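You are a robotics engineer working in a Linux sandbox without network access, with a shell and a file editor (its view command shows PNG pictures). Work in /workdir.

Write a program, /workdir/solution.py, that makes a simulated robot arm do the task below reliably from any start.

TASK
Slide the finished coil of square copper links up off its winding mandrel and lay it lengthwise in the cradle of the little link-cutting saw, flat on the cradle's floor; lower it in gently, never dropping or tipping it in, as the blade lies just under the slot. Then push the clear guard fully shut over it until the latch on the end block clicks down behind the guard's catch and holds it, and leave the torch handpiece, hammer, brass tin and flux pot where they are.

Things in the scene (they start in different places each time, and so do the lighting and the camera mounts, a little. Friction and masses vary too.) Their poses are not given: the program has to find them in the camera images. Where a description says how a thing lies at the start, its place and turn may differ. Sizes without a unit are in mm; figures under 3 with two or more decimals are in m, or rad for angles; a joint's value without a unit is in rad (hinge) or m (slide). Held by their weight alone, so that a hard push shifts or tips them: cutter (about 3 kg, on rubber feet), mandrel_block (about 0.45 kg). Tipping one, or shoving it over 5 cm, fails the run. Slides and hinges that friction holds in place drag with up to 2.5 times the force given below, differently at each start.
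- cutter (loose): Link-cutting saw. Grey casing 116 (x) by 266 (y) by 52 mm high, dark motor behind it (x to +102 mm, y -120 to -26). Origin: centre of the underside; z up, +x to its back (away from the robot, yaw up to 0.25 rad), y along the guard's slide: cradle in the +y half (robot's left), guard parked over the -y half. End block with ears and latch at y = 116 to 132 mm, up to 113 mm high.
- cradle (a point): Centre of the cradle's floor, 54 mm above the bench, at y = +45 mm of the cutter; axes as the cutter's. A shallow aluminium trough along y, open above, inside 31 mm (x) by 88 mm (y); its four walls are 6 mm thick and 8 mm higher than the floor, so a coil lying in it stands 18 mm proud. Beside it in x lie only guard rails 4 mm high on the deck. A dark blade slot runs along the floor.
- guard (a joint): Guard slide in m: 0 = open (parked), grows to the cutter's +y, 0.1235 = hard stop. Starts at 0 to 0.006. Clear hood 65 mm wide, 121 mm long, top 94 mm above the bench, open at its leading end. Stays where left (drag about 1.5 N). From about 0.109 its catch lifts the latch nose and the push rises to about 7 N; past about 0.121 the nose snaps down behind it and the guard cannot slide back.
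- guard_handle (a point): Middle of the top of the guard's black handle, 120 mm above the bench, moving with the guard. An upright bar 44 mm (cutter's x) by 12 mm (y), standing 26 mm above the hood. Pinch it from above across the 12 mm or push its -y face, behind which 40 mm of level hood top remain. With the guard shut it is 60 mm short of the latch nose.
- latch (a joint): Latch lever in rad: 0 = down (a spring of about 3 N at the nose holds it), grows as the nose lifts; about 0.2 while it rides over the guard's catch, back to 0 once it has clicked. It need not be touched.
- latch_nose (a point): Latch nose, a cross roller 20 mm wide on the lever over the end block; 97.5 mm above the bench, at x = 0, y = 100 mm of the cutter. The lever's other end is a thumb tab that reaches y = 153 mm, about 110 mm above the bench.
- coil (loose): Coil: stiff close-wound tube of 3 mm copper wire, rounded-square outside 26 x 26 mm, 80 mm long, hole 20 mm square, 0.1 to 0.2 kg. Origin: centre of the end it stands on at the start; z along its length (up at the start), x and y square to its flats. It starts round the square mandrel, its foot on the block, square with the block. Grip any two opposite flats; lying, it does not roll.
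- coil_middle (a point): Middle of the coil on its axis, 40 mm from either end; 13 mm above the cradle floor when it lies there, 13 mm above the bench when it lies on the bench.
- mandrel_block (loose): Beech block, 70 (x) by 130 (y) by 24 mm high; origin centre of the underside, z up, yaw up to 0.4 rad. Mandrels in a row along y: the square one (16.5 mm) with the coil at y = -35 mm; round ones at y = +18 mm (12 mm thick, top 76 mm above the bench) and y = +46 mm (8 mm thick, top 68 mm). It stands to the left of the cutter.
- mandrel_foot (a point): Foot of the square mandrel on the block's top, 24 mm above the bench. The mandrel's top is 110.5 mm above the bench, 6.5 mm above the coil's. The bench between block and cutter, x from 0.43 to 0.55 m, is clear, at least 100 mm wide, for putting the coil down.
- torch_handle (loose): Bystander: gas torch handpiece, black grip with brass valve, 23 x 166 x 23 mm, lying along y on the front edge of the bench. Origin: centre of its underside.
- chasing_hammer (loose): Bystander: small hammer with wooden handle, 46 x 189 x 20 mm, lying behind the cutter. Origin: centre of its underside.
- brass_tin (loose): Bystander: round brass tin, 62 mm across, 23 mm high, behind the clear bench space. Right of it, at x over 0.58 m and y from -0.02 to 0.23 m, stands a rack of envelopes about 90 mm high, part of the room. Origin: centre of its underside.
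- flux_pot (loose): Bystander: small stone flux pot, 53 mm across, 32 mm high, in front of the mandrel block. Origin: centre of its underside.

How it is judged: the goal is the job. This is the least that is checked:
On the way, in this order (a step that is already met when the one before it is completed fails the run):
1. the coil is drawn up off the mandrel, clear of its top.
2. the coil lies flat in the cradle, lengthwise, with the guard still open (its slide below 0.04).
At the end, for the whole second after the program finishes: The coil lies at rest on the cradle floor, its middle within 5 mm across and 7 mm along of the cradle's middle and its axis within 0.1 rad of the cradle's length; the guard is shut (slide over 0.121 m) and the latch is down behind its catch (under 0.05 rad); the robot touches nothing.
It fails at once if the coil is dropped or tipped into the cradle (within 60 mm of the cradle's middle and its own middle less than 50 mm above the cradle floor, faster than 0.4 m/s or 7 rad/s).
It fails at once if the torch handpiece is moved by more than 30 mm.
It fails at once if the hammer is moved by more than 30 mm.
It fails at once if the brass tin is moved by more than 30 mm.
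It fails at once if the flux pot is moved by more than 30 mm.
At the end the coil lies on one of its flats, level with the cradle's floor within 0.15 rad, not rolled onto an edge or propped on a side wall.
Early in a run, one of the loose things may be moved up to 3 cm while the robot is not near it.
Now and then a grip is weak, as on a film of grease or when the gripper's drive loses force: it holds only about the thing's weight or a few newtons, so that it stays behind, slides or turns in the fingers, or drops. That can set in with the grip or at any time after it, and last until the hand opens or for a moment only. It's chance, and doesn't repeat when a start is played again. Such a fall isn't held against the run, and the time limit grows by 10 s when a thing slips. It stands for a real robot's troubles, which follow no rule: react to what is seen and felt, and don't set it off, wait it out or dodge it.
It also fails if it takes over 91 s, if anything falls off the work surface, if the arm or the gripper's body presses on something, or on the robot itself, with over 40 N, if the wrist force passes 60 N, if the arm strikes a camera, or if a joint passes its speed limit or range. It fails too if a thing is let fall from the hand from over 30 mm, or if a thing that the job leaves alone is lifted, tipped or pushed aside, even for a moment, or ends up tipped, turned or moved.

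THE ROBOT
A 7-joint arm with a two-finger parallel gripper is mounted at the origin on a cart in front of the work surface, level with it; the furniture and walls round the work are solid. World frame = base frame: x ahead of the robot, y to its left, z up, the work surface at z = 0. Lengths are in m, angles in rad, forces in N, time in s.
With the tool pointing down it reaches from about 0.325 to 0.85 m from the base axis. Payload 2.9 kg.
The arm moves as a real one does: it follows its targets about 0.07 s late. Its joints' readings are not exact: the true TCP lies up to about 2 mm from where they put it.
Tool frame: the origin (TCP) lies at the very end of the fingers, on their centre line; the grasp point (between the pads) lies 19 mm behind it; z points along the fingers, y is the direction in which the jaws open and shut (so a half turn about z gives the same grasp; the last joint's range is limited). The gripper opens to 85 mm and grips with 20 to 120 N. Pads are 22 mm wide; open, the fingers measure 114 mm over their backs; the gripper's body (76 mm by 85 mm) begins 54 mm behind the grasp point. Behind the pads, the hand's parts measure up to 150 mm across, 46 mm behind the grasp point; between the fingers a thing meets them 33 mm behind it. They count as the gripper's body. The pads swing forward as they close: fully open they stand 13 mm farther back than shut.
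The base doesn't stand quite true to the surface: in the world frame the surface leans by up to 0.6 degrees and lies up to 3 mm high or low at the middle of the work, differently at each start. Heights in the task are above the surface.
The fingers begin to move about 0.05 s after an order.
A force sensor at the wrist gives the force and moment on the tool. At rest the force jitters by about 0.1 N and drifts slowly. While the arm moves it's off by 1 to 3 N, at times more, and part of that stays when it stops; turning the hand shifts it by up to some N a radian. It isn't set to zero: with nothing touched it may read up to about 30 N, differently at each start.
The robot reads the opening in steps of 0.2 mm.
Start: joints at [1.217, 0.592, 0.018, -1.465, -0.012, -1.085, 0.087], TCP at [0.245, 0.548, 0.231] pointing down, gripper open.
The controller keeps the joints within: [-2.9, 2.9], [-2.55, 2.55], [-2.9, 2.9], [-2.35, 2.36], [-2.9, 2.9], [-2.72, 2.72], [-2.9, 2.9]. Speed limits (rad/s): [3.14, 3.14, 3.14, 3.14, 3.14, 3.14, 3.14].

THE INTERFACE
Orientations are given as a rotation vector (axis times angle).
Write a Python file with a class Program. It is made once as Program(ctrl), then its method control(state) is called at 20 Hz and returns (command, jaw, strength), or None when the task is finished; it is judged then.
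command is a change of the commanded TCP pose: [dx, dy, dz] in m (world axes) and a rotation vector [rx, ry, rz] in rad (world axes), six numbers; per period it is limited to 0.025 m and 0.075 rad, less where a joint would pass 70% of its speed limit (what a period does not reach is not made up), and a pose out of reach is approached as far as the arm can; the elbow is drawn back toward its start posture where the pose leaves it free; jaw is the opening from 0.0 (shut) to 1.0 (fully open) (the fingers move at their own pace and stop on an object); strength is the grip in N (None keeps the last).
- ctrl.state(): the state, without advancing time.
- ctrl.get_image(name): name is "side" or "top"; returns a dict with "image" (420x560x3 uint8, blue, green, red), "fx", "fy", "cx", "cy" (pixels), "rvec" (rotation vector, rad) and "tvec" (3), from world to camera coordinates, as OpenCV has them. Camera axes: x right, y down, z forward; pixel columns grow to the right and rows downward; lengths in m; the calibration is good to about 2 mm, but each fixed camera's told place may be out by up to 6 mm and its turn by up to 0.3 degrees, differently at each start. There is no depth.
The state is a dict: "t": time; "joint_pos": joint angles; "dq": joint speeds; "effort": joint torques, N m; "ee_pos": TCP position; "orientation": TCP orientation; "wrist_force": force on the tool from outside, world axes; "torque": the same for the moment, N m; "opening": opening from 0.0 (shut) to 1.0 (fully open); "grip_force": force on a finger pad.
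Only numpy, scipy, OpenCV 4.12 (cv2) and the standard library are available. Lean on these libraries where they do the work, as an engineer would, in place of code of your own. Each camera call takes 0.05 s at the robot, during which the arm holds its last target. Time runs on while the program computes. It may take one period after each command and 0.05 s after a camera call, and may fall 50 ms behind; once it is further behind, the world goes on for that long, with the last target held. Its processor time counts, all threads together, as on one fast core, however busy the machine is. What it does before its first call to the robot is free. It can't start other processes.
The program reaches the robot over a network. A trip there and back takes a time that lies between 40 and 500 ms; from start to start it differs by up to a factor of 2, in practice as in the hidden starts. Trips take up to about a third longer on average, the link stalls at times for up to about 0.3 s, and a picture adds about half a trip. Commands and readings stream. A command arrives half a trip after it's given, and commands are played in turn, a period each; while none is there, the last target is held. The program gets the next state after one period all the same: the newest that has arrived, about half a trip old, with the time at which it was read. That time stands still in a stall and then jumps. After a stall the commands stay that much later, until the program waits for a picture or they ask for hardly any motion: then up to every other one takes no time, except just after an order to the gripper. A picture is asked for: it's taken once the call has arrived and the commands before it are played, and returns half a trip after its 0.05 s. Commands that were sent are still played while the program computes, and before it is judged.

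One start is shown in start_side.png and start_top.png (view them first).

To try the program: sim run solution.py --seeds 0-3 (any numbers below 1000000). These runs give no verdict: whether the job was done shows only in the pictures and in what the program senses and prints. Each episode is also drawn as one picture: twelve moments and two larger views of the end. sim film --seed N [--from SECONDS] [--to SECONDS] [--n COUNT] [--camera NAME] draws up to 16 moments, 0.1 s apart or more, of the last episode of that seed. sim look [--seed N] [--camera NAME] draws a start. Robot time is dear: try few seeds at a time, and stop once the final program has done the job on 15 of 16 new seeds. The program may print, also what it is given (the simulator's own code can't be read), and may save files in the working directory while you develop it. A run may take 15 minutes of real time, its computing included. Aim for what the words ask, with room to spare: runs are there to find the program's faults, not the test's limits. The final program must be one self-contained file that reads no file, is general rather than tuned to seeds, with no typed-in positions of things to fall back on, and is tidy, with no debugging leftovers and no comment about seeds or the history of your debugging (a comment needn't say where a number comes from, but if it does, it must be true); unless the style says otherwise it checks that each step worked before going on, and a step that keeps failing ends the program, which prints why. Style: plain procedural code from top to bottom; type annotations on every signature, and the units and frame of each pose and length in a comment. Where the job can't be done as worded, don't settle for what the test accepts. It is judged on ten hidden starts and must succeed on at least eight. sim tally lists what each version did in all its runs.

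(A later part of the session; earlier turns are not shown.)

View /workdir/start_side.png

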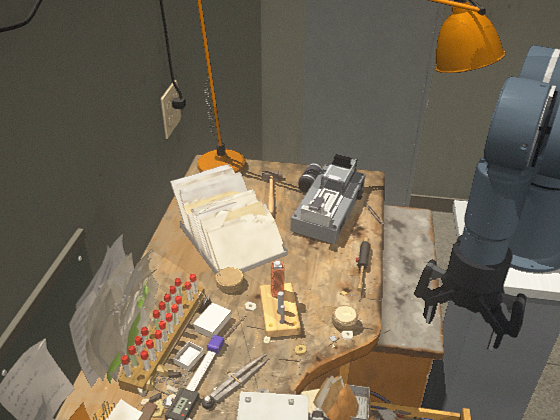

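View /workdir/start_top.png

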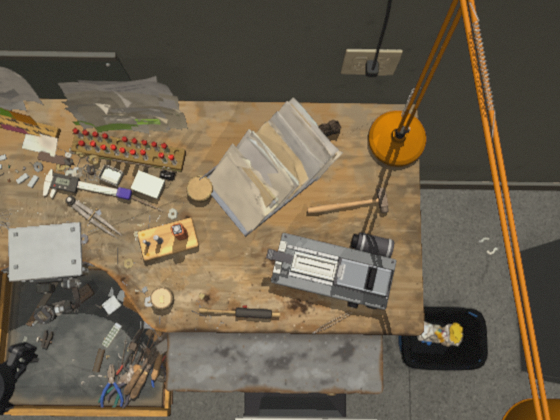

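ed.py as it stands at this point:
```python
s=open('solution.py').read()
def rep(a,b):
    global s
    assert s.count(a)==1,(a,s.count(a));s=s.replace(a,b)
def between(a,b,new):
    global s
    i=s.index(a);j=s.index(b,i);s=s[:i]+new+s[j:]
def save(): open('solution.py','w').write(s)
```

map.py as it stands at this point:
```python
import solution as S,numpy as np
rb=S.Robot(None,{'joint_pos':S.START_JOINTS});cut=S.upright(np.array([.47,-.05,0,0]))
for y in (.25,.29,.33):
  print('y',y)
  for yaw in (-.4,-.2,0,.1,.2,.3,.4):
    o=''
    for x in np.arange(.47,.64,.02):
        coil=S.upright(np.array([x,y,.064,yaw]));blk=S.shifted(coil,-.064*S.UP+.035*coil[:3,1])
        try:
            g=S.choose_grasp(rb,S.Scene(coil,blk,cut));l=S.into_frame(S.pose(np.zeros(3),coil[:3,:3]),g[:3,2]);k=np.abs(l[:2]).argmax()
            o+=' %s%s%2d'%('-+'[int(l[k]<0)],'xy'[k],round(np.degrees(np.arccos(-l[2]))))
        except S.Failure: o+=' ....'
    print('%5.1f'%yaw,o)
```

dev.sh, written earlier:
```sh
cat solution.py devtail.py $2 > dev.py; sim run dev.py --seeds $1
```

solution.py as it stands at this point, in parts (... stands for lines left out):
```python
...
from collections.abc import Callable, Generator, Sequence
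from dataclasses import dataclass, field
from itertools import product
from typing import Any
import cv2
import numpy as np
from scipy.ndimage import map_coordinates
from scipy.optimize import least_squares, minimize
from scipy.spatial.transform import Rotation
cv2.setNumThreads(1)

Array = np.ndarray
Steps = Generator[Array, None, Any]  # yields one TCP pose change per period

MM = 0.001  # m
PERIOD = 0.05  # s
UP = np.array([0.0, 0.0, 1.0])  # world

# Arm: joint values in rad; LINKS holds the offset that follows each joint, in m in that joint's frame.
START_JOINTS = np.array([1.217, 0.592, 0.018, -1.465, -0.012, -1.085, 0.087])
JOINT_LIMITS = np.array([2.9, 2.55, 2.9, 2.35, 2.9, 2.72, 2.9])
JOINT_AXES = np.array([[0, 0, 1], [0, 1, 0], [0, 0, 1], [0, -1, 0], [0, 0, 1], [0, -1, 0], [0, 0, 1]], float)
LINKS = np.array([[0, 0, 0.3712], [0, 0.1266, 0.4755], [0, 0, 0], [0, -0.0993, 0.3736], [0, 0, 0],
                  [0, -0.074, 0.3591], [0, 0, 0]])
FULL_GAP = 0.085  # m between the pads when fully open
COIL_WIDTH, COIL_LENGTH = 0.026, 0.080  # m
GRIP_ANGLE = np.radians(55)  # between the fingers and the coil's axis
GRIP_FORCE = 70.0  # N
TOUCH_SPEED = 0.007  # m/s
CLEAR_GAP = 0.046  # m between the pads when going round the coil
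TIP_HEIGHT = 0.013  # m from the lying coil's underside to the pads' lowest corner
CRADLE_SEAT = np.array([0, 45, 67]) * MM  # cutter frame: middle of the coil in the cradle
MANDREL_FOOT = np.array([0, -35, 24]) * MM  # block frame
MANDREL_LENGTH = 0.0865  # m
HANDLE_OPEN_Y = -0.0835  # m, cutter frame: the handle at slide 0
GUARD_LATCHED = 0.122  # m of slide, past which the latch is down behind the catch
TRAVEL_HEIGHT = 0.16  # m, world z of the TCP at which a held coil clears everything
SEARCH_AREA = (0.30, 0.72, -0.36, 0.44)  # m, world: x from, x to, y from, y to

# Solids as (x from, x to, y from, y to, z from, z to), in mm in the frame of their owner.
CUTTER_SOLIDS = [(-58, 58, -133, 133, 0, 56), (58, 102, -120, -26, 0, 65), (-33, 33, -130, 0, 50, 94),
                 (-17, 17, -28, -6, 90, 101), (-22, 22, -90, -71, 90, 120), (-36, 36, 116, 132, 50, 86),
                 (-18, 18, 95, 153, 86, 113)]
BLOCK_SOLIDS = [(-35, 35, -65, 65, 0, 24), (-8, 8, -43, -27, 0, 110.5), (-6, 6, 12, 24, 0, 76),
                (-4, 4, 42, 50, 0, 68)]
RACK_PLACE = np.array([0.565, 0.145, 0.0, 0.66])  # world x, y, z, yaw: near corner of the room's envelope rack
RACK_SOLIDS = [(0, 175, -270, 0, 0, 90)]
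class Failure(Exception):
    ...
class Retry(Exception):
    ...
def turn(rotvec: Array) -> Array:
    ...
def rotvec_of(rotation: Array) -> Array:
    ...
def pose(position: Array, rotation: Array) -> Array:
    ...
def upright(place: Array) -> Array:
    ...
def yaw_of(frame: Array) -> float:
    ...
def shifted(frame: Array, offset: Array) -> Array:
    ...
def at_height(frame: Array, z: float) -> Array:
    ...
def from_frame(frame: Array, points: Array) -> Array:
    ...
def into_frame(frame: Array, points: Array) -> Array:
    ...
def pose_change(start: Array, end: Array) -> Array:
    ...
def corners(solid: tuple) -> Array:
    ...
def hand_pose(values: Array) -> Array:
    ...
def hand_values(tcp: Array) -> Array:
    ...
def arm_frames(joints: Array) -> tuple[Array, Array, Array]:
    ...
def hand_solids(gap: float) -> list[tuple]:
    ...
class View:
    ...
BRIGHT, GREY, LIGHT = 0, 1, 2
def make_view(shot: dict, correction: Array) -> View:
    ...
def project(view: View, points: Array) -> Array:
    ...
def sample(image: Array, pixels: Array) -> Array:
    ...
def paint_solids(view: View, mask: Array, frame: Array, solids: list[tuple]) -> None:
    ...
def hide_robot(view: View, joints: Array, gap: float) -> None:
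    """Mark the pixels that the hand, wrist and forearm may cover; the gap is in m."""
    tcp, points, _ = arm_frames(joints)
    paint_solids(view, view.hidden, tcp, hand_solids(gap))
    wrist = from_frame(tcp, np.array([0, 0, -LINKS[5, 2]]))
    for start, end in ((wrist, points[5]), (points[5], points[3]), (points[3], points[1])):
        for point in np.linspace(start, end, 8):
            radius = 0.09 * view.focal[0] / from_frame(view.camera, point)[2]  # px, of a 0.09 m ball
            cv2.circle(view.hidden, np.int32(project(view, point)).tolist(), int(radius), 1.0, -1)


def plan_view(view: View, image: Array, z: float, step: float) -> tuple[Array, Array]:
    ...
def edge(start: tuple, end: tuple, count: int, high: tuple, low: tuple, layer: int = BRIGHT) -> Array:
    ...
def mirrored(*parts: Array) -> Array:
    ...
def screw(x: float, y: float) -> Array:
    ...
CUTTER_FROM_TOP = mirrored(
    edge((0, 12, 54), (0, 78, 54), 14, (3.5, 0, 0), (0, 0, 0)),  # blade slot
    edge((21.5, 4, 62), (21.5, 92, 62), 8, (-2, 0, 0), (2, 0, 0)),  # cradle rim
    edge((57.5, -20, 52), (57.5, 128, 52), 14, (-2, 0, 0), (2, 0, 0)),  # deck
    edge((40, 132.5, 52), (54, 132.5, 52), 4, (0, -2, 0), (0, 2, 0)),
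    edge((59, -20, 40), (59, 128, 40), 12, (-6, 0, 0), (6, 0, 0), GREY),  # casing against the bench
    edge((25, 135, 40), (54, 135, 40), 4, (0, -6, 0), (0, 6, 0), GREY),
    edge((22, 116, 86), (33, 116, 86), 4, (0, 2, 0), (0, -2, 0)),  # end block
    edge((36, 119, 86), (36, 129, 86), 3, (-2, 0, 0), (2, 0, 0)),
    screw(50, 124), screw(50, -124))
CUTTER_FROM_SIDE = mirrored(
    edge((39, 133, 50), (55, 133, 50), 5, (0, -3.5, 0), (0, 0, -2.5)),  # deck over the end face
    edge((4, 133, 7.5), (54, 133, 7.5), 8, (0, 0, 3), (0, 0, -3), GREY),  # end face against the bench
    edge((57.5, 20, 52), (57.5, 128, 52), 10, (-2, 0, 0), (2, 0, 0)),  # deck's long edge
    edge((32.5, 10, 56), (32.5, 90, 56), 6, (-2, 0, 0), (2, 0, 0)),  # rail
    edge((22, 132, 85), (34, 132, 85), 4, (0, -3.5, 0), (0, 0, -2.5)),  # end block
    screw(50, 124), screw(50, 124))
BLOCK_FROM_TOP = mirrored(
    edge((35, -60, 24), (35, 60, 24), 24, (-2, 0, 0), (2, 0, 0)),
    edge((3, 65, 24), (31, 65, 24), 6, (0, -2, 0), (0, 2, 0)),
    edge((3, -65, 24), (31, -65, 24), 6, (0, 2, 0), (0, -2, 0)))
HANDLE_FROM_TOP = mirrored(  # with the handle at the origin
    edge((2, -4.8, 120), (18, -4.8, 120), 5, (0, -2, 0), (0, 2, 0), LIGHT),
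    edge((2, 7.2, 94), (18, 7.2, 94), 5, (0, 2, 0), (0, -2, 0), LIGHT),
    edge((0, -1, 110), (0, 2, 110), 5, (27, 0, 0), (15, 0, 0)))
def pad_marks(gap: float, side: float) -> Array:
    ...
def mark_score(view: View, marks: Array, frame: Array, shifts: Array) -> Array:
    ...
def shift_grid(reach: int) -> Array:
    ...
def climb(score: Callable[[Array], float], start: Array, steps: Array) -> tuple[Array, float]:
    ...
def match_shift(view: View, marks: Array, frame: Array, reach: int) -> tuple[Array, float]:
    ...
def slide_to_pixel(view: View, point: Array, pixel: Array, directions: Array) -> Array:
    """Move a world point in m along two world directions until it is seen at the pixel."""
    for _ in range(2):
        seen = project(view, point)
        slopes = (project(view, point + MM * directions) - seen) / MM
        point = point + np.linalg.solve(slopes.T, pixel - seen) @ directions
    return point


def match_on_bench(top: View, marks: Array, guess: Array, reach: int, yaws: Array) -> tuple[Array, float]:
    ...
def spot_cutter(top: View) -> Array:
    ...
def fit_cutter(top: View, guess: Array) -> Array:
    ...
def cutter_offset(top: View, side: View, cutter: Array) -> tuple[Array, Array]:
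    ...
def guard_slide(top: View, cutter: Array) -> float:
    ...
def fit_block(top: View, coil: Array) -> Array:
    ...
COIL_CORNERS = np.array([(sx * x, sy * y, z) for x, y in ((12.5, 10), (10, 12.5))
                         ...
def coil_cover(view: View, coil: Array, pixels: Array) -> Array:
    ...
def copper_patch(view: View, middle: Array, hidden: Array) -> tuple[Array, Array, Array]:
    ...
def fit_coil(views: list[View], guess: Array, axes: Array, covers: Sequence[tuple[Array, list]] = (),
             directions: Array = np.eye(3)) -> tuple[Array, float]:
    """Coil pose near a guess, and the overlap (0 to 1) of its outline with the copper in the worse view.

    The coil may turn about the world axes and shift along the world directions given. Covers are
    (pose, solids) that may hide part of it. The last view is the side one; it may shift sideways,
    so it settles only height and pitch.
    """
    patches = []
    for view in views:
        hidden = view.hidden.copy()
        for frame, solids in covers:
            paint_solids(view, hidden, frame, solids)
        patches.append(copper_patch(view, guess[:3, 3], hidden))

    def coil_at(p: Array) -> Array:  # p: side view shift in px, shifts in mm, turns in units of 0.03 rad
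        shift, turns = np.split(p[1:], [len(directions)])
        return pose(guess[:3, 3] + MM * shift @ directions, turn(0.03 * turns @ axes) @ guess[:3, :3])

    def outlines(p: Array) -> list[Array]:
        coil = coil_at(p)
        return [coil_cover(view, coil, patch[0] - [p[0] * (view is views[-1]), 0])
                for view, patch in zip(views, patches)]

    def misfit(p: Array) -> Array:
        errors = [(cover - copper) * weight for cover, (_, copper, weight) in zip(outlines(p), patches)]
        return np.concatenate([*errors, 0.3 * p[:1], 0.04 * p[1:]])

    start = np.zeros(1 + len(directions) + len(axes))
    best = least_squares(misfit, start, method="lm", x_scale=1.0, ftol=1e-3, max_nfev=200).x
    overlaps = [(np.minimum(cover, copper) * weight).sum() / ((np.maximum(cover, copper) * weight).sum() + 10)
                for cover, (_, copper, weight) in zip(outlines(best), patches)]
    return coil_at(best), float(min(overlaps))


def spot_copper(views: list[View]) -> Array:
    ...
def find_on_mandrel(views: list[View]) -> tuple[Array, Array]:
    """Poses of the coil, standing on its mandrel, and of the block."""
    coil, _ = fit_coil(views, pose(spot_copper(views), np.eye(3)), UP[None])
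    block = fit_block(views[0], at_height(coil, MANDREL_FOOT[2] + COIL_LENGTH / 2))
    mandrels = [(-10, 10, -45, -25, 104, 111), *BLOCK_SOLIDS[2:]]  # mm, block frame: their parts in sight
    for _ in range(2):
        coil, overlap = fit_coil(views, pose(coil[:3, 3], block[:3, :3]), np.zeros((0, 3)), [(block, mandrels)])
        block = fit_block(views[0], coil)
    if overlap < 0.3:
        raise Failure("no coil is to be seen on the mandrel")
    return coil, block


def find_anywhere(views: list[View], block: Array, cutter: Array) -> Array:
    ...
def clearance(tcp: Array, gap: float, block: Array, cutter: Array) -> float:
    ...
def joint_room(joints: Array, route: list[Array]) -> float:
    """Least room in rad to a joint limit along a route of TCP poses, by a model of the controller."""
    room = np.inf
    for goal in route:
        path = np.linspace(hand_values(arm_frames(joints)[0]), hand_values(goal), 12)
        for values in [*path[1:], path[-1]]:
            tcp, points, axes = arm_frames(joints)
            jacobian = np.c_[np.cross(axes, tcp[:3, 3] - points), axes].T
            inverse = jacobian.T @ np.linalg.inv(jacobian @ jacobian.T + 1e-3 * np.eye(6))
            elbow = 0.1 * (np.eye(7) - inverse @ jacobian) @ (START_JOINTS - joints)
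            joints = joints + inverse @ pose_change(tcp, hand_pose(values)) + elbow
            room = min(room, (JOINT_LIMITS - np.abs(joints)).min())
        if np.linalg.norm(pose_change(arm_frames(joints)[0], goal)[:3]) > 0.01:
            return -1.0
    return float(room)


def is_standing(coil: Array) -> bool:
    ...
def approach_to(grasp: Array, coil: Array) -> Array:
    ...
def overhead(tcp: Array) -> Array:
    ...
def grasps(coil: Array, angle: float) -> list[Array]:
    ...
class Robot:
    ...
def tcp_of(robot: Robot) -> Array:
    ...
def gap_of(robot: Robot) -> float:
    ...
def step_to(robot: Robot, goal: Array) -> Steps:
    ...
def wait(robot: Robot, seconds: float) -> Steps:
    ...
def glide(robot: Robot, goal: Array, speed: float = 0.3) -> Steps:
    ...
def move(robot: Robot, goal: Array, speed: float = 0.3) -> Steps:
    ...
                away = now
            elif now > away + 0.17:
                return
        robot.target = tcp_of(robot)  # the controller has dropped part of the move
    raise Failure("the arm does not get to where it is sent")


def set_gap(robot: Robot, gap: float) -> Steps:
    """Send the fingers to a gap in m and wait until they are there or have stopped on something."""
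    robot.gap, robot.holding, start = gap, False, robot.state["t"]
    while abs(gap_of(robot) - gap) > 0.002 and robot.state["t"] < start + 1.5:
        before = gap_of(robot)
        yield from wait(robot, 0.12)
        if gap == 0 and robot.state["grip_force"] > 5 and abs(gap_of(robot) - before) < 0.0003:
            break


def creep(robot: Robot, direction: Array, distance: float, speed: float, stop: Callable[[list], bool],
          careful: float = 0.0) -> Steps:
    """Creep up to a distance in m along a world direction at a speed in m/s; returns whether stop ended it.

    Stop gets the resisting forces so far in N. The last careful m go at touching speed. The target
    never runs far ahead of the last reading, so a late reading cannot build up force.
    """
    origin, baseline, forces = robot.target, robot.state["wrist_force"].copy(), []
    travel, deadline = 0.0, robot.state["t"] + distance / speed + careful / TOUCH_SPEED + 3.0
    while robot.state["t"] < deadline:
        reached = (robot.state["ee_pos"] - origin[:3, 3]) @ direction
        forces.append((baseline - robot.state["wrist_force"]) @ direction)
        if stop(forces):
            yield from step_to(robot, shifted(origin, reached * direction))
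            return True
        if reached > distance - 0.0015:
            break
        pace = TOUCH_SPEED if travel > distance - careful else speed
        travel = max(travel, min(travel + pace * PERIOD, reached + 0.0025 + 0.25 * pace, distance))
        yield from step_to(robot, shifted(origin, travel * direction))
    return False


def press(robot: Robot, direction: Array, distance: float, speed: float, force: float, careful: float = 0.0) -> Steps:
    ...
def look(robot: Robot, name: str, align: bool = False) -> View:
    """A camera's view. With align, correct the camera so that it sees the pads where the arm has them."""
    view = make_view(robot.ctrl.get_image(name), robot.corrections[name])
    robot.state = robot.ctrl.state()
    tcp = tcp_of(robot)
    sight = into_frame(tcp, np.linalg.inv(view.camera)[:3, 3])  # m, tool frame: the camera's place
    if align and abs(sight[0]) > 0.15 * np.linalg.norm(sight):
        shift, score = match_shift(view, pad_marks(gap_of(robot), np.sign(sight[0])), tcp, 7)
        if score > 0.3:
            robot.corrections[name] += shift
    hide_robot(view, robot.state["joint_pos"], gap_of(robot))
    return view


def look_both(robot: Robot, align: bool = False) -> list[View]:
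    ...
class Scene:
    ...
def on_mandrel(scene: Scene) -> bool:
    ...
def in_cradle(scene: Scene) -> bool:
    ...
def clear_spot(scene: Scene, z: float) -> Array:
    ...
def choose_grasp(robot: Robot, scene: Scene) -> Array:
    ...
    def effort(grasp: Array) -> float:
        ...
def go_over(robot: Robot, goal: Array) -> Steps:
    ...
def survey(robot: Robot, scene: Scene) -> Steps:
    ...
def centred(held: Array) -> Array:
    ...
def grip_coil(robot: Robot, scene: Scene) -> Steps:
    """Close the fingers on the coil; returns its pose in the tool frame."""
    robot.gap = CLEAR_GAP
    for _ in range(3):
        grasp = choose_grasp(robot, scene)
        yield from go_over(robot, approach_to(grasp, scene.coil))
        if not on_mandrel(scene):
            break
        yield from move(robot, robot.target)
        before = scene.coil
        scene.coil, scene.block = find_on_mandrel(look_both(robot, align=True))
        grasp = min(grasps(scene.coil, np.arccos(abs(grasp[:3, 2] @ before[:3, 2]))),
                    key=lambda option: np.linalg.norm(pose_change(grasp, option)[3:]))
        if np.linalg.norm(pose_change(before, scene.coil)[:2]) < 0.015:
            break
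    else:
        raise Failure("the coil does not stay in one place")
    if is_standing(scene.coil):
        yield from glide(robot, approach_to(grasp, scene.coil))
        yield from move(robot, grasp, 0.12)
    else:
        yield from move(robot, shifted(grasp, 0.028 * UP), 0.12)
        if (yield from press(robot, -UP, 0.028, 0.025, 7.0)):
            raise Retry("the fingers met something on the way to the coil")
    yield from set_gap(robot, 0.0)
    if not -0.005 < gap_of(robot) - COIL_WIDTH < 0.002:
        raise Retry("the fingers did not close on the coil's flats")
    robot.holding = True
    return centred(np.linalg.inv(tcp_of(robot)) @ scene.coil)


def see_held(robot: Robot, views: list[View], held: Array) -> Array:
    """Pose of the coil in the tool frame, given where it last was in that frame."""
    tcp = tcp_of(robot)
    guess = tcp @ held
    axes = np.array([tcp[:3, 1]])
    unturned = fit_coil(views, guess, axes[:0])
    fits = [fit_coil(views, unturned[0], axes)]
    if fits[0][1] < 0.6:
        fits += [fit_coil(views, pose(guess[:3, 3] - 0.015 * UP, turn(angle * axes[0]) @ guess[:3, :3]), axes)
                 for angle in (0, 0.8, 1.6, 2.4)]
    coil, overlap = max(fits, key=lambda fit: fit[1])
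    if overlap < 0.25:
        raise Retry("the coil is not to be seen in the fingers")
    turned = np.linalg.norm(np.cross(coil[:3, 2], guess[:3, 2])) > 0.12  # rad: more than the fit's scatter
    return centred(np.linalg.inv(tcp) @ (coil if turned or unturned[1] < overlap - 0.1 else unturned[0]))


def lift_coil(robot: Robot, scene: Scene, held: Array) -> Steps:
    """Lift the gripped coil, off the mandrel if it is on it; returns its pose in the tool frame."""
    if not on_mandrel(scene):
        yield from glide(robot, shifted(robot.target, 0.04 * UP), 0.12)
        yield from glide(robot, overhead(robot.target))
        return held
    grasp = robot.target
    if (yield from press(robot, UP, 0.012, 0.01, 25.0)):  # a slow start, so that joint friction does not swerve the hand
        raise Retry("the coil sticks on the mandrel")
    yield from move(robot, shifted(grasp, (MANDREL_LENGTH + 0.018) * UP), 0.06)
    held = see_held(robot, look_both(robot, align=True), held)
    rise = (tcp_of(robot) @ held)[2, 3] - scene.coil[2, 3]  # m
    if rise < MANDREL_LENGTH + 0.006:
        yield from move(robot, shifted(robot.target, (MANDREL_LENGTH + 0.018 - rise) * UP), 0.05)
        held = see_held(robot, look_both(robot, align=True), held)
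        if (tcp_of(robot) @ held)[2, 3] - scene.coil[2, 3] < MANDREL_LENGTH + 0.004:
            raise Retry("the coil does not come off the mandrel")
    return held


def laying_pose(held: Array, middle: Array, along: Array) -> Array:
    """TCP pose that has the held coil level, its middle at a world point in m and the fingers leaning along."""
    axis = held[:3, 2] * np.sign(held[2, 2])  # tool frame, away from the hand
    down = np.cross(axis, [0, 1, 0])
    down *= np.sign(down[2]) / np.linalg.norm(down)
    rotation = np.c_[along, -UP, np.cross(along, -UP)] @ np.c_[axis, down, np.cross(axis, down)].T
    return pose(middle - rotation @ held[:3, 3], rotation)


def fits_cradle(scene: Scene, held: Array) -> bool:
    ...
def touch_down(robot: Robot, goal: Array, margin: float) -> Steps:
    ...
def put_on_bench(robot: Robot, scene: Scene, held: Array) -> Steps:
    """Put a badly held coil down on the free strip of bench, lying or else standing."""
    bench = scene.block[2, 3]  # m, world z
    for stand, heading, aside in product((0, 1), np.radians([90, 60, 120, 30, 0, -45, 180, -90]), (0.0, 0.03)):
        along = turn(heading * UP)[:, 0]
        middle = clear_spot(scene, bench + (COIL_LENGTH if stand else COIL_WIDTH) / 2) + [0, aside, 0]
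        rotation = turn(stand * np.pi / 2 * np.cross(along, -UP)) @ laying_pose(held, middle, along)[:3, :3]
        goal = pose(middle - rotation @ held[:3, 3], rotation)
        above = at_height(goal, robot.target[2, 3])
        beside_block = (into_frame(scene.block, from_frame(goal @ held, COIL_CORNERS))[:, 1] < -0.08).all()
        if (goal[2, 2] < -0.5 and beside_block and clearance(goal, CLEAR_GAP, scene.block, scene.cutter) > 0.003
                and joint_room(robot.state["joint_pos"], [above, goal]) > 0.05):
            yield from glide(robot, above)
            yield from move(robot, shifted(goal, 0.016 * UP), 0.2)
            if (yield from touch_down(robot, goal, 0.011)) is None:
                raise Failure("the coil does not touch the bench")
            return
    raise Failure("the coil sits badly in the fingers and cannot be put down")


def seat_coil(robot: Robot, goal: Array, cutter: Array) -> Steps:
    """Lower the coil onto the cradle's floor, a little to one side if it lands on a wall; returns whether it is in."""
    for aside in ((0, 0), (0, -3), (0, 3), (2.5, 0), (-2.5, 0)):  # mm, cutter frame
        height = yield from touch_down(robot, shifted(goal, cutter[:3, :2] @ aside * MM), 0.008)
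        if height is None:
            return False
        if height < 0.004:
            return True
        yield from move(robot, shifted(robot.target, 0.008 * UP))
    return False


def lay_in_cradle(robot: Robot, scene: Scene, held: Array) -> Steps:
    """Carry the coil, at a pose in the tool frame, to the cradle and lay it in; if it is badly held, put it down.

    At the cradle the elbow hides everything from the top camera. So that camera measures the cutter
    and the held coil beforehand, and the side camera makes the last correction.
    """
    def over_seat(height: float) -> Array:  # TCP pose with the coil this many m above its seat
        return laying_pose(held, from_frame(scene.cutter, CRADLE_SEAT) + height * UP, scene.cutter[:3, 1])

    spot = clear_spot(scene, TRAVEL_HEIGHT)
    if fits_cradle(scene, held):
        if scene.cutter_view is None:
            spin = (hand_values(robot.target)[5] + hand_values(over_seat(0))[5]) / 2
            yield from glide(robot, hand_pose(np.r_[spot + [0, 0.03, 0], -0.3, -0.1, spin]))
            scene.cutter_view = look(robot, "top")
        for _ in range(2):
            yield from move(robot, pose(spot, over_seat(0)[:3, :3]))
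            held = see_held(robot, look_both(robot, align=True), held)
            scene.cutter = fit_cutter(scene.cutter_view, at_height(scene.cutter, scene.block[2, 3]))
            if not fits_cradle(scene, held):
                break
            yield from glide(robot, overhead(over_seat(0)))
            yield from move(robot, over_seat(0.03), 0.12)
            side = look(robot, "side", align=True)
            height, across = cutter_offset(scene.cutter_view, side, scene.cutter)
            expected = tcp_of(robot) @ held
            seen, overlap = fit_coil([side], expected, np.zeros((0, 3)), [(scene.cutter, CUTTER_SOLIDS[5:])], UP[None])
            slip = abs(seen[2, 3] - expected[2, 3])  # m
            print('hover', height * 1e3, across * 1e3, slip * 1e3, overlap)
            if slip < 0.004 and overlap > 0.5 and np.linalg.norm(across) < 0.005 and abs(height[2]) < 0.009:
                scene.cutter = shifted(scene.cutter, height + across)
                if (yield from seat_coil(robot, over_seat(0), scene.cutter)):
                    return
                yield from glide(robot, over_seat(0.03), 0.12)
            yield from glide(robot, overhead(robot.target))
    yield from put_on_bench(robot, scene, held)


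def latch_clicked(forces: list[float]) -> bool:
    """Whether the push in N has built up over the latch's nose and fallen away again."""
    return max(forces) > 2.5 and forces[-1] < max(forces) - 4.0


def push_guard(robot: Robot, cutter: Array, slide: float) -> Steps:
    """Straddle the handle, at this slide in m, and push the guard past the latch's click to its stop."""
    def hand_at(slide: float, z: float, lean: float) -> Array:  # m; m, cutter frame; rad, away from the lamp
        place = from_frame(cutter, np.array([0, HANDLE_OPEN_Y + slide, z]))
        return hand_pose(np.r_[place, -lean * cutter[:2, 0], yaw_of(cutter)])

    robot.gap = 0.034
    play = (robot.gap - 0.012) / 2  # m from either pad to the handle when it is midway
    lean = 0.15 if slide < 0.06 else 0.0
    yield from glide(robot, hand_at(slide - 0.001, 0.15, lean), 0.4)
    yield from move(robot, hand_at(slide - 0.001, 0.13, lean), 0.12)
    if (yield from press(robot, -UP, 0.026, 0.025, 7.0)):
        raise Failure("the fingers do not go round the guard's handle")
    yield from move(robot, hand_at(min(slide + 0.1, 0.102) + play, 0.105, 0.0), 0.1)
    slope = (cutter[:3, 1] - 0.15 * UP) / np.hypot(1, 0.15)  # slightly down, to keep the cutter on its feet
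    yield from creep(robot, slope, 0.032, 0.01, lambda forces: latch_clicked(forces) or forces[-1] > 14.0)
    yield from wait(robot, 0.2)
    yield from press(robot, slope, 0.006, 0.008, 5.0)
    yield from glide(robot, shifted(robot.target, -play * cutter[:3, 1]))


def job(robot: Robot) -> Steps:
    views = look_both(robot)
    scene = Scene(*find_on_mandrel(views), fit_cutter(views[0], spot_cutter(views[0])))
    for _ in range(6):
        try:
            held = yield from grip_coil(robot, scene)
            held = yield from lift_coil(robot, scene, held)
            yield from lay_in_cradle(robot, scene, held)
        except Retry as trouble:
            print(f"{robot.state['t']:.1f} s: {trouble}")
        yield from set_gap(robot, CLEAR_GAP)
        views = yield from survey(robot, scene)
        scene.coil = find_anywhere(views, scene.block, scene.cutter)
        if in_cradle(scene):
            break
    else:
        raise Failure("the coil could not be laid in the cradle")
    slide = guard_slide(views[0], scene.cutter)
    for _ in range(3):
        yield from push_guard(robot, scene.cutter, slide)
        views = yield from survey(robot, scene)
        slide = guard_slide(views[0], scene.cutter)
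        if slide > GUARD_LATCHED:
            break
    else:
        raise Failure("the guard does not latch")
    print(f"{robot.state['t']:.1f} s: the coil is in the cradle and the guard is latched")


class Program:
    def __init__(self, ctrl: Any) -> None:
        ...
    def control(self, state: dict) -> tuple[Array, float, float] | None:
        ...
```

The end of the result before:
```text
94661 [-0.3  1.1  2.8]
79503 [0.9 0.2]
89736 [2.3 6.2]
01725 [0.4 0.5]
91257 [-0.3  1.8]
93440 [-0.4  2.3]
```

```bash
cd /workdir; python3 - <<'E'
from ed import *
rep("> 0.12  # rad: more","> 0.16  # rad: more")
rep("""    overlaps = [(np.minimum(cover, copper) * weight).sum() / ((np.maximum(cover, copper) * weight).sum() + 10)
""","""    overlaps = [(np.minimum(cover, copper) @ weight + 10) / (np.maximum(cover, copper) @ weight + 10)
""")
rep("""        raise Retry("the coil is not to be seen in the fingers")""","""        raise Failure("the fingers hold something, but no coil is to be seen in them")""")
rep("""        fits += [fit_coil(views, pose(guess[:3, 3] - 0.015 * UP, turn(angle * axes[0]) @ guess[:3, :3]), axes)
                 for angle in (0, 0.8, 1.6, 2.4)]""","""        fits += [fit_coil(views, pose(guess[:3, 3] - sag * UP, turn(angle * axes[0]) @ guess[:3, :3]), axes)
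                 for sag, angle in ((0.03, 0), (0.015, 0.8), (0.015, 1.6), (0.015, 2.4))]  # m, rad""")
rep("        if score > 0.3:\n            robot.corr","        if score > 0.22:\n            robot.corr")
rep("""        block = fit_block(views[0], coil)
""","""        coil = at_height(coil, nominal + np.clip(coil[2, 3] - nominal, -BENCH_PLAY, BENCH_PLAY))
        block = fit_block(views[0], coil)
""")
rep("""    coil, _ = fit_coil(views, pose(spot_copper(views), np.eye(3)), UP[None])
    block = fit_block(views[0], at_height(coil, MANDREL_FOOT[2] + COIL_LENGTH / 2))
""","""    nominal = MANDREL_FOOT[2] + COIL_LENGTH / 2  # m, world z of the coil's middle on a true bench
    coil, _ = fit_coil(views, pose(spot_copper(views), np.eye(3)), UP[None])
    block = fit_block(views[0], at_height(coil, nominal))
""")
rep("SEARCH_AREA = (","BENCH_PLAY = 0.006  # m that the bench may lie above or below world z = 0\nWRIST_MAX_X = 0.74  # m, world: keeps the wrist off the back wall\nSEARCH_AREA = (")
rep("        if np.linalg.norm(pose_change(arm_frames(joints)[0], goal)[:3]) > 0.01:\n","        tcp, points, _ = arm_frames(joints)\n        if np.linalg.norm(pose_change(tcp, goal)[:3]) > 0.01 or points[5, 0] > WRIST_MAX_X:\n")
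rep("by a model of the controller.\"\"\"","by a model of the controller.\n\n    It is negative if a pose is out of reach or brings the wrist near the wall.\n    \"\"\"")
between("def set_gap","def creep(",'''def open_hand(robot: Robot) -> Steps:
    robot.gap, robot.holding, start = CLEAR_GAP, False, robot.state["t"]
    while gap_of(robot) < CLEAR_GAP - 0.003:
        if robot.state["t"] > start + 3.0:
            raise Failure("the fingers do not open")
        yield from step_to(robot, robot.target)


def close_hand(robot: Robot) -> Steps:
    """Close the fingers until they stop."""
    robot.gap, start, before = 0.0, robot.state["t"], FULL_GAP
    while before - gap_of(robot) > 0.0003 or (gap_of(robot) > CLEAR_GAP - 0.005 and robot.state["t"] < start + 1.5):
        before = gap_of(robot)
        yield from wait(robot, 0.12)


def grip_is_firm(robot: Robot) -> bool:
    return bool(robot.state["grip_force"] > GRIP_FORCE / 3)


''')
between("    yield from set_gap(robot, 0.0)","    robot.holding = True",'''    yield from close_hand(robot)
    if not grip_is_firm(robot):
        yield from open_hand(robot)
        yield from close_hand(robot)
    if not -0.005 < gap_of(robot) - COIL_WIDTH < 0.002:
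        raise Retry("the fingers did not close on the coil's flats")
''')
rep("yield from set_gap(robot, CLEAR_GAP)","yield from open_hand(robot)")
between("    held = see_held(robot, look_both(robot, align=True), held)\n    rise","def laying_pose",'''    for _ in range(2):
        held = see_held(robot, look_both(robot, align=True), held)
        rise = (tcp_of(robot) @ held)[2, 3] - scene.coil[2, 3]  # m; less than the hand's if the coil has slid
        if rise > MANDREL_LENGTH + 0.008:
            return held
        yield from move(robot, shifted(robot.target, min(lift - rise, 0.05) * UP), 0.05)
    held = see_held(robot, look_both(robot), held)
    rise = (tcp_of(robot) @ held)[2, 3] - scene.coil[2, 3]
    if rise > MANDREL_LENGTH + 0.008:
        return held
    yield from press(robot, -UP, rise + 0.005, 0.025, 6.0, 0.012)
    raise Retry("the coil does not come off the mandrel")


''')
rep("    grasp = robot.target\n","    grasp, lift = robot.target, MANDREL_LENGTH + 0.018  # m\n")
rep("shifted(grasp, (MANDREL_LENGTH + 0.018) * UP), 0.06)","shifted(grasp, lift * UP), 0.06)")
between("    for _ in range(2):\n        held = see_held","    yield from press(robot, -UP, rise",'''    for tries_left in (2, 1, 0):
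        held = see_held(robot, look_both(robot, align=True), held)
        rise = (tcp_of(robot) @ held)[2, 3] - scene.coil[2, 3]  # m; less than the hand's if the coil has slid
        if rise > MANDREL_LENGTH + 0.008:
            return held
        if tries_left:
            yield from move(robot, shifted(robot.target, min(lift - rise, 0.05) * UP), 0.05)
''')
rep("""            yield from move(robot, shifted(goal, 0.016 * UP), 0.2)
            if (yield from touch_down(robot, goal, 0.011)) is None:
                raise Failure("the coil does not touch the bench")
            return""","""            yield from move(robot, shifted(goal, 0.016 * UP), 0.2)
            if (yield from touch_down(robot, goal, 0.011)) is None and grip_is_firm(robot):
                raise Failure("the coil does not touch the bench")
            return""")
rep("""        if height is None:
            return False
        if height < 0.004:""","""        if height is None or height > 0.012:
            return False
        if height < 0.004:""")
between("    spot = clear_spot(scene, TRAVEL_HEIGHT)","def latch_clicked",'''    spot = clear_spot(scene, TRAVEL_HEIGHT)
    for _ in range(2):
        if not fits_cradle(scene, held):
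            break
        if scene.cutter_view is None:
            spin = (hand_values(robot.target)[5] + hand_values(over_seat(0))[5]) / 2
            yield from glide(robot, hand_pose(np.r_[spot + [0, 0.03, 0], -0.3, -0.1, spin]))
            scene.cutter_view = look(robot, "top")
        yield from move(robot, pose(spot, over_seat(0)[:3, :3]))
        held = see_held(robot, look_both(robot, align=True), held)
        scene.cutter = fit_cutter(scene.cutter_view, scene.cutter)
        if not (fits_cradle(scene, held) and grip_is_firm(robot)):
            break

        yield from glide(robot, overhead(over_seat(0)))
        yield from move(robot, over_seat(0.03), 0.12)
        side = look(robot, "side", align=True)
        height, across = cutter_offset(scene.cutter_view, side, scene.cutter)
        expected = tcp_of(robot) @ held
        seen, overlap = fit_coil([side], expected, NO_AXES, [(scene.cutter, CUTTER_SOLIDS[5:])], UP[None])
        print('hover', height * 1e3, across * 1e3, (seen[2, 3] - expected[2, 3]) * 1e3, overlap)
        if abs(seen[2, 3] - expected[2, 3]) > 0.005 or overlap < 0.5:  # it has shifted in the fingers: measure anew
            yield from glide(robot, overhead(robot.target))
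            continue
        if np.linalg.norm(across) < 0.007 and abs(height[2]) < 0.012:
            scene.cutter = shifted(scene.cutter, height + across)
            if (yield from seat_coil(robot, shifted(over_seat(0), scene.cutter[:3, :3] @ AIM_TRIM), scene.cutter)):
                return
            yield from glide(robot, over_seat(0.03), 0.12)
        yield from glide(robot, overhead(robot.target))
        break
    yield from put_on_bench(robot, scene, held)


''')
rep("np.zeros((0, 3)), [(block","NO_AXES, [(block");rep("axes[:0]","NO_AXES")
rep("UP = np.array([0.0, 0.0, 1.0])  # world\n","UP = np.array([0.0, 0.0, 1.0])  # world\nNO_AXES = np.zeros((0, 3))\n")
rep("MANDREL_FOOT = ","AIM_TRIM = np.array([0.8, -1.3, 0]) * MM  # cutter frame: takes out the steady bias of aiming at that seat\nMANDREL_FOOT = ")
between("    yield from move(robot, hand_at(min(slide + 0.1","    yield from wait(robot, 0.2)\n    yield from press(robot, slope",'''    ramp = max(slide - 0.004, 0.102)  # m of slide, just short of where the catch meets the latch
    yield from move(robot, hand_at(ramp + play, 0.105, 0.0), 0.1)
    slope = (cutter[:3, 1] - 0.15 * UP) / np.hypot(1, 0.15)  # slightly down, to keep the cutter on its feet
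    yield from creep(robot, slope, 0.131 - ramp, 0.01, lambda forces: latch_clicked(forces) or forces[-1] > 14.0)
''')
rep("GUARD_LATCHED = 0.122 ","GUARD_LATCHED = 0.1215 ")
save()
E
python3 map.py; bash dev.sh 5-8
```

```text
y 0.25
 -0.4  -x55 -x55 -x55 -x55 -x55 -x55 -x55 -x55 -x55
 -0.2  -x55 -x55 -x55 -x55 -x55 -x55 -x55 -x55 -x55
  0.0  -x55 -x55 -x55 -x55 -x55 -x55 -x55 -x55 -x55
  0.1  -y45 -y45 -x45 -x45 -x55 -x55 -x55 -x55 -x55
  0.2  -y45 -y45 -y45 -x35 -x45 -x45 -x55 -x55 -x45
  0.3  -y45 -y45 -y45 -x35 -x35 -x35 -x45 -x45 +y35
  0.4  +x55 -y45 -y45 -y35 -x35 -x35 -x35 +y35 +y35
y 0.29
 -0.4  -x55 -x55 -x55 -x55 -x55 -x55 -x55 -x55 -x55
 -0.2  -x55 -x55 -x55 -x55 -x55 -x55 -x55 -x55 -x55
  0.0  -x55 -x55 -x55 -x55 -x55 -x55 -x55 -x55 -x55
  0.1  -x55 -x55 -x55 -x55 -x55 -x55 -x55 -x55 -x55
  0.2  -y55 -y55 -y55 -x55 -x55 -x55 -x55 -x55 -x55
  0.3  -y55 -y55 -y55 -y55 -x45 -x45 -x55 -x55 -x55
  0.4  -y55 -y55 -y55 -y55 -y45 -x45 -x45 -x55 -x55
y 0.33
 -0.4  -x55 -x55 -x55 -x55 -x55 -x55 -x55 -x55 -x55
 -0.2  -x55 -x55 -x55 -x55 -x55 -x55 -x55 -x55 -x55
  0.0  -x55 -x55 -x55 -x55 -x55 -x55 -x55 -x55 -x55
  0.1  -x55 -x55 -x55 -x55 -x55 -x55 -x55 -x55 -x55
  0.2  -x55 -x55 -x55 -x55 -x55 -x55 -x55 -x55 -x55
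  0.3  -y55 -y55 -y55 -x55 -x55 -x55 -x55 -x55 -x55
  0.4  -y55 -y55 -y55 -y55 -y55 -x55 -x55 -x55 -x55
seed 5: ran (43.78 s, 1.53 s of it while the program computed)
  peaks (forces smoothed over 0.04 s; joint_speed as a share of its limit): {'wrist_N': 15.63, 'joint_speed': 0.44}
  printed:
      0.4 find_on_mandrel [486.4 282.6  65.1] -0.370 | 0.54 b0.20 0.73 b0.19 0.72 b0.19
      0.4 fit_cutter [455.3 -71.    0. ] -0.113 | b0.38
      0.4 choose_grasp [480.5 284.9  59. ] lean [-19.7 -51.3] spin -0.37
      3.9 find_on_mandrel [487.3 282.7  62.4] -0.383 | [-0.3  0.6]:0.71 [ 0.5 -0.8]:0.57 0.53 b0.19 0.7 b0.19 0.7 b0.19
      6.3 grip_coil [8.5 0.  1.5] ang 55.0 gap 23.9 F 72
     10.5 creep False [481.3 284.6  56.2]
     13.7 see_held [8.4 0.  0.3] ang 55.0 | [ 0.1 -0.1]:0.64 [-0.2  0.1]:0.56 0.71 0.71
     17.8 see_held [ 9.5 -0.   0.6] ang 55.0 | [ 2.3 -0.3]:0.52 [-0.4  0.1]:0.86 0.8 0.8
     17.8 fit_cutter [444.1 -91.9   0. ] -0.113 | b0.21 b0.37
    hover [-0.   0.   0.5] [ 1.1 -0.1  0. ] 1.8796078059339498 0.6578799829784456
     25.1 creep True [452.  -40.9  68.3]
     25.1 touch_down -5.1 goal [451.7 -41.2  73.5] lean [34.8 -3.9] spin -1.68
     28.8 fit_cutter [444.  -91.9   0.5] -0.112 | [-0.1  0.9]:0.73 [-0.4 -0.2]:0.41 0.66 b0.30
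     28.8 find_anywhere [448.3 -45.   66.7] axis [12.7 99.2  0. ] | [-0.5 -0.1]:0.45 0.37 0.37 0.47 0.47 0.47 0.47 0.46
     28.8 in_cradle True [-1.   2.  -0.8] | 
     28.8 guard_slide 4.5
     33.1 creep False [ 434.3 -171.   106. ]
     37.5 creep True [448.4 -46.9 103.2]
     38.5 creep True [449.1 -44.8 102.8]
     42.0 fit_cutter [444.1 -90.8   0.5] -0.114 | b0.29 b0.29
     42.0 guard_slide 123.0
    42.0 s: the coil is in the cradle and the guard is latched
    log 92183
seed 6: ran (39.42 s, 1.11 s of it while the program computed)
  peaks (forces smoothed over 0.04 s; joint_speed as a share of its limit): {'wrist_N': 12.3, 'joint_speed': 0.43}
  printed:
      0.3 find_on_mandrel [589.7 309.3  63.8] -0.136 | 0.54 b0.43 0.7 b0.43 0.7 b0.43
      0.3 fit_cutter [475.2 -99.9   0. ] -0.063 | b0.39
      0.3 choose_grasp [583.4 310.2  57.8] lean [ -7.5 -54.5] spin -0.14
      4.0 find_on_mandrel [590.2 310.   64.5] -0.138 | [0.4 0.3]:0.59 [-0.2  0. ]:0.53 0.54 b0.36 0.71 b0.36 0.71 b0.36
      6.4 grip_coil [8.8 0.  1.1] ang 55.1 gap 23.9 F 72
      7.7 creep False [583.9 312.1  69.4]
     10.6 see_held [7.2 0.  2.4] ang 55.1 | [ 0.2 -0.2]:0.58 [ 0.4 -0.4]:0.47 0.81 0.81
     15.0 see_held [ 9.3 -0.  -0.3] ang 55.1 | [2.1 0.1]:0.42 [-0.2  0.9]:0.84 0.79 0.79
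     15.0 fit_cutter [499.1 -96.7   0. ] -0.062 | b0.08 b0.40
    hover [-0.3  0.1  2.7] [-0.6  0.   0. ] -0.7530987977326514 0.8156739097903116
     21.7 creep True [502.4 -44.9  73.3]
     21.7 touch_down -1.3 goal [502.2 -45.3  74.7] lean [34.8 -2.2] spin -1.63
     25.4 fit_cutter [498.8 -96.4   2.7] -0.062 | [0.4 0.1]:0.79 [ 0.4 -0.8]:0.37 0.82 b0.33
     25.4 find_anywhere [502.5 -50.2  69.1] axis [ 7.1 99.7  0. ] | [ 0.2 -0. ]:0.38 0.38 0.38 0.77 0.77 0.77 0.77 0.76
     25.4 in_cradle True [ 0.9  1.4 -0.8] | 
     25.4 guard_slide 1.3
     29.8 creep False [ 493.2 -179.2  107.8]
     33.5 creep True [500.4 -49.3 105.4]
     34.6 creep True [501.8 -47.  104.8]
     38.1 fit_cutter [498.7 -95.7   2.9] -0.061 | b0.33
     38.1 guard_slide 122.3
    38.1 s: the coil is in the cradle and the guard is latched
    log 60893
seed 7: ran (37.63 s, 0.82 s of it while the program computed)
  peaks (forces smoothed over 0.04 s; joint_speed as a share of its limit): {'wrist_N': 11.54, 'joint_speed': 0.55}
  printed:
      0.3 find_on_mandrel [524.3 330.7  66.1] 0.259 | 0.56 b0.41 0.77 b0.41 0.78 b0.41
      0.3 fit_cutter [449.6 -50.2   0. ] -0.137 | b0.43
      0.3 choose_grasp [518.2 329.1  60.1] lean [ 14.1 -53.2] spin 0.26
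      3.1 find_on_mandrel [524.3 331.7  65.3] 0.255 | [ 0.3 -0. ]:0.61 [-0.7 -0.8]:0.72 0.54 b0.34 0.76 b0.34 0.76 b0.34
      5.3 grip_coil [10.4 -0.   0.8] ang 54.9 gap 23.9 F 72
      6.4 creep False [518.4 330.4  69.9]
      9.8 see_held [ 9.3 -0.   0.4] ang 54.9 | [0.2 0.1]:0.70 [ 0.3 -0.2]:0.64 0.82 0.82
     14.8 see_held [ 8.2 -0.  -1.4] ang 54.9 | [ 1.4 -0.8]:0.52 [-0.5  1. ]:0.85 0.83 0.83
     14.8 fit_cutter [435.3 -53.    0. ] -0.137 | b0.43
    hover [ 0.1 -0.  -2.1] [ 0.5 -0.1  0. ] -1.4858139236187118 0.8245575526845539
     20.6 creep True [443.8  -2.1  68.8]
     20.6 touch_down 0.5 goal [443.7  -2.4  68.5] lean [34.8 -4.8] spin -1.71
     24.1 fit_cutter [435.6 -53.1  -2.1] -0.136 | [0.5 0.1]:0.78 [-0.3  0.7]:0.40 0.82 b0.35
     24.1 find_anywhere [442.7  -7.4  67.5] axis [14. 99.  0.] | [-0.2 -0. ]:0.48 0.36 0.36 0.82 0.82 0.82 0.82 0.81
     24.1 in_cradle True [0.8 1.2 2.7] | 
     24.1 guard_slide 2.0
     28.4 creep False [ 423.8 -134.6  102.2]
     32.1 creep True [442.6  -6.1 100.4]
     33.0 creep True [442.3  -4.2 100. ]
     36.3 fit_cutter [435.6 -53.2  -2.1] -0.135 | b0.34
     36.3 guard_slide 123.5
    36.3 s: the coil is in the cradle and the guard is latched
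    log 68186
seed 8: ran (38.56 s, 0.82 s of it while the program computed)
  peaks (forces smoothed over 0.04 s; joint_speed as a share of its limit): {'wrist_N': 12.75, 'joint_speed': 0.44}
  printed:
      0.3 find_on_mandrel [580.7 272.4  70. ] -0.108 | 0.51 b0.37 0.71 b0.36 0.71 b0.36
      0.3 fit_cutter [462.1 -65.3   0. ] 0.141 | b0.40
      0.3 choose_grasp [574.5 273.1  64. ] lean [ -5.9 -54.7] spin -0.11
      3.9 find_on_mandrel [584.3 275.7  59.8] -0.112 | [0.8 0.7]:0.65 [ 1.6 -4.9]:0.40 0.51 b0.31 0.71 b0.33 0.71 b0.32
      6.2 grip_coil [ 9.5 -0.   0.7] ang 55.1 gap 23.9 F 72
      7.6 creep False [577.4 277.5  64.3]
     10.4 see_held [ 9.7 -0.  -0.4] ang 55.1 | [ 0.1 -0.3]:0.68 [ 0.2 -0.2]:0.38 0.76 0.76
     14.6 see_held [ 7.4 -0.  -2.3] ang 55.1 | [ 1.7 -0.7]:0.55 [-0.6  1.1]:0.84 0.87 0.89
     14.6 fit_cutter [476.9 -56.6   0. ] 0.139 | b0.39
    hover [-0.2  0.1  2.2] [2.1 0.3 0. ] 0.03547334696839266 0.8957903523881072
     20.4 creep True [472.7  -5.2  69.3]
     20.4 touch_down -2.2 goal [472.6  -5.5  71.5] lean [34.6  4.9] spin -1.43
     23.9 fit_cutter [476.9 -56.3   2.2] 0.140 | [0.4 1.1]:0.72 [-0.8 -0.7]:0.32 0.9 b0.32
     23.9 find_anywhere [471.3 -12.2  67.9] axis [ 13.8 -99.    0. ] | [-0.7 -0. ]:0.30 0.4 0.4 0.79 0.79 0.79 0.79 0.79
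     23.9 in_cradle True [ 0.7 -0.6 -1.3] | 
     23.9 guard_slide 2.8
     28.3 creep False [ 488.3 -137.   106.9]
     32.8 creep True [468.1 -10.2 105. ]
     33.9 creep True [470.8  -7.5 104.4]
     37.2 fit_cutter [476.7 -55.8   2.2] 0.139 | b0.31
     37.2 guard_slide 122.8
    37.2 s: the coil is in the cradle and the guard is latched
    log 89250
seed 5 drawn, picture: /workdir/pics/film_28_5.png
seed 6 drawn, picture: /workdir/pics/film_28_6.png
seed 7 drawn, picture: /workdir/pics/film_28_7.png
seed 8 drawn, picture: /workdir/pics/film_28_8.png
4 run
```

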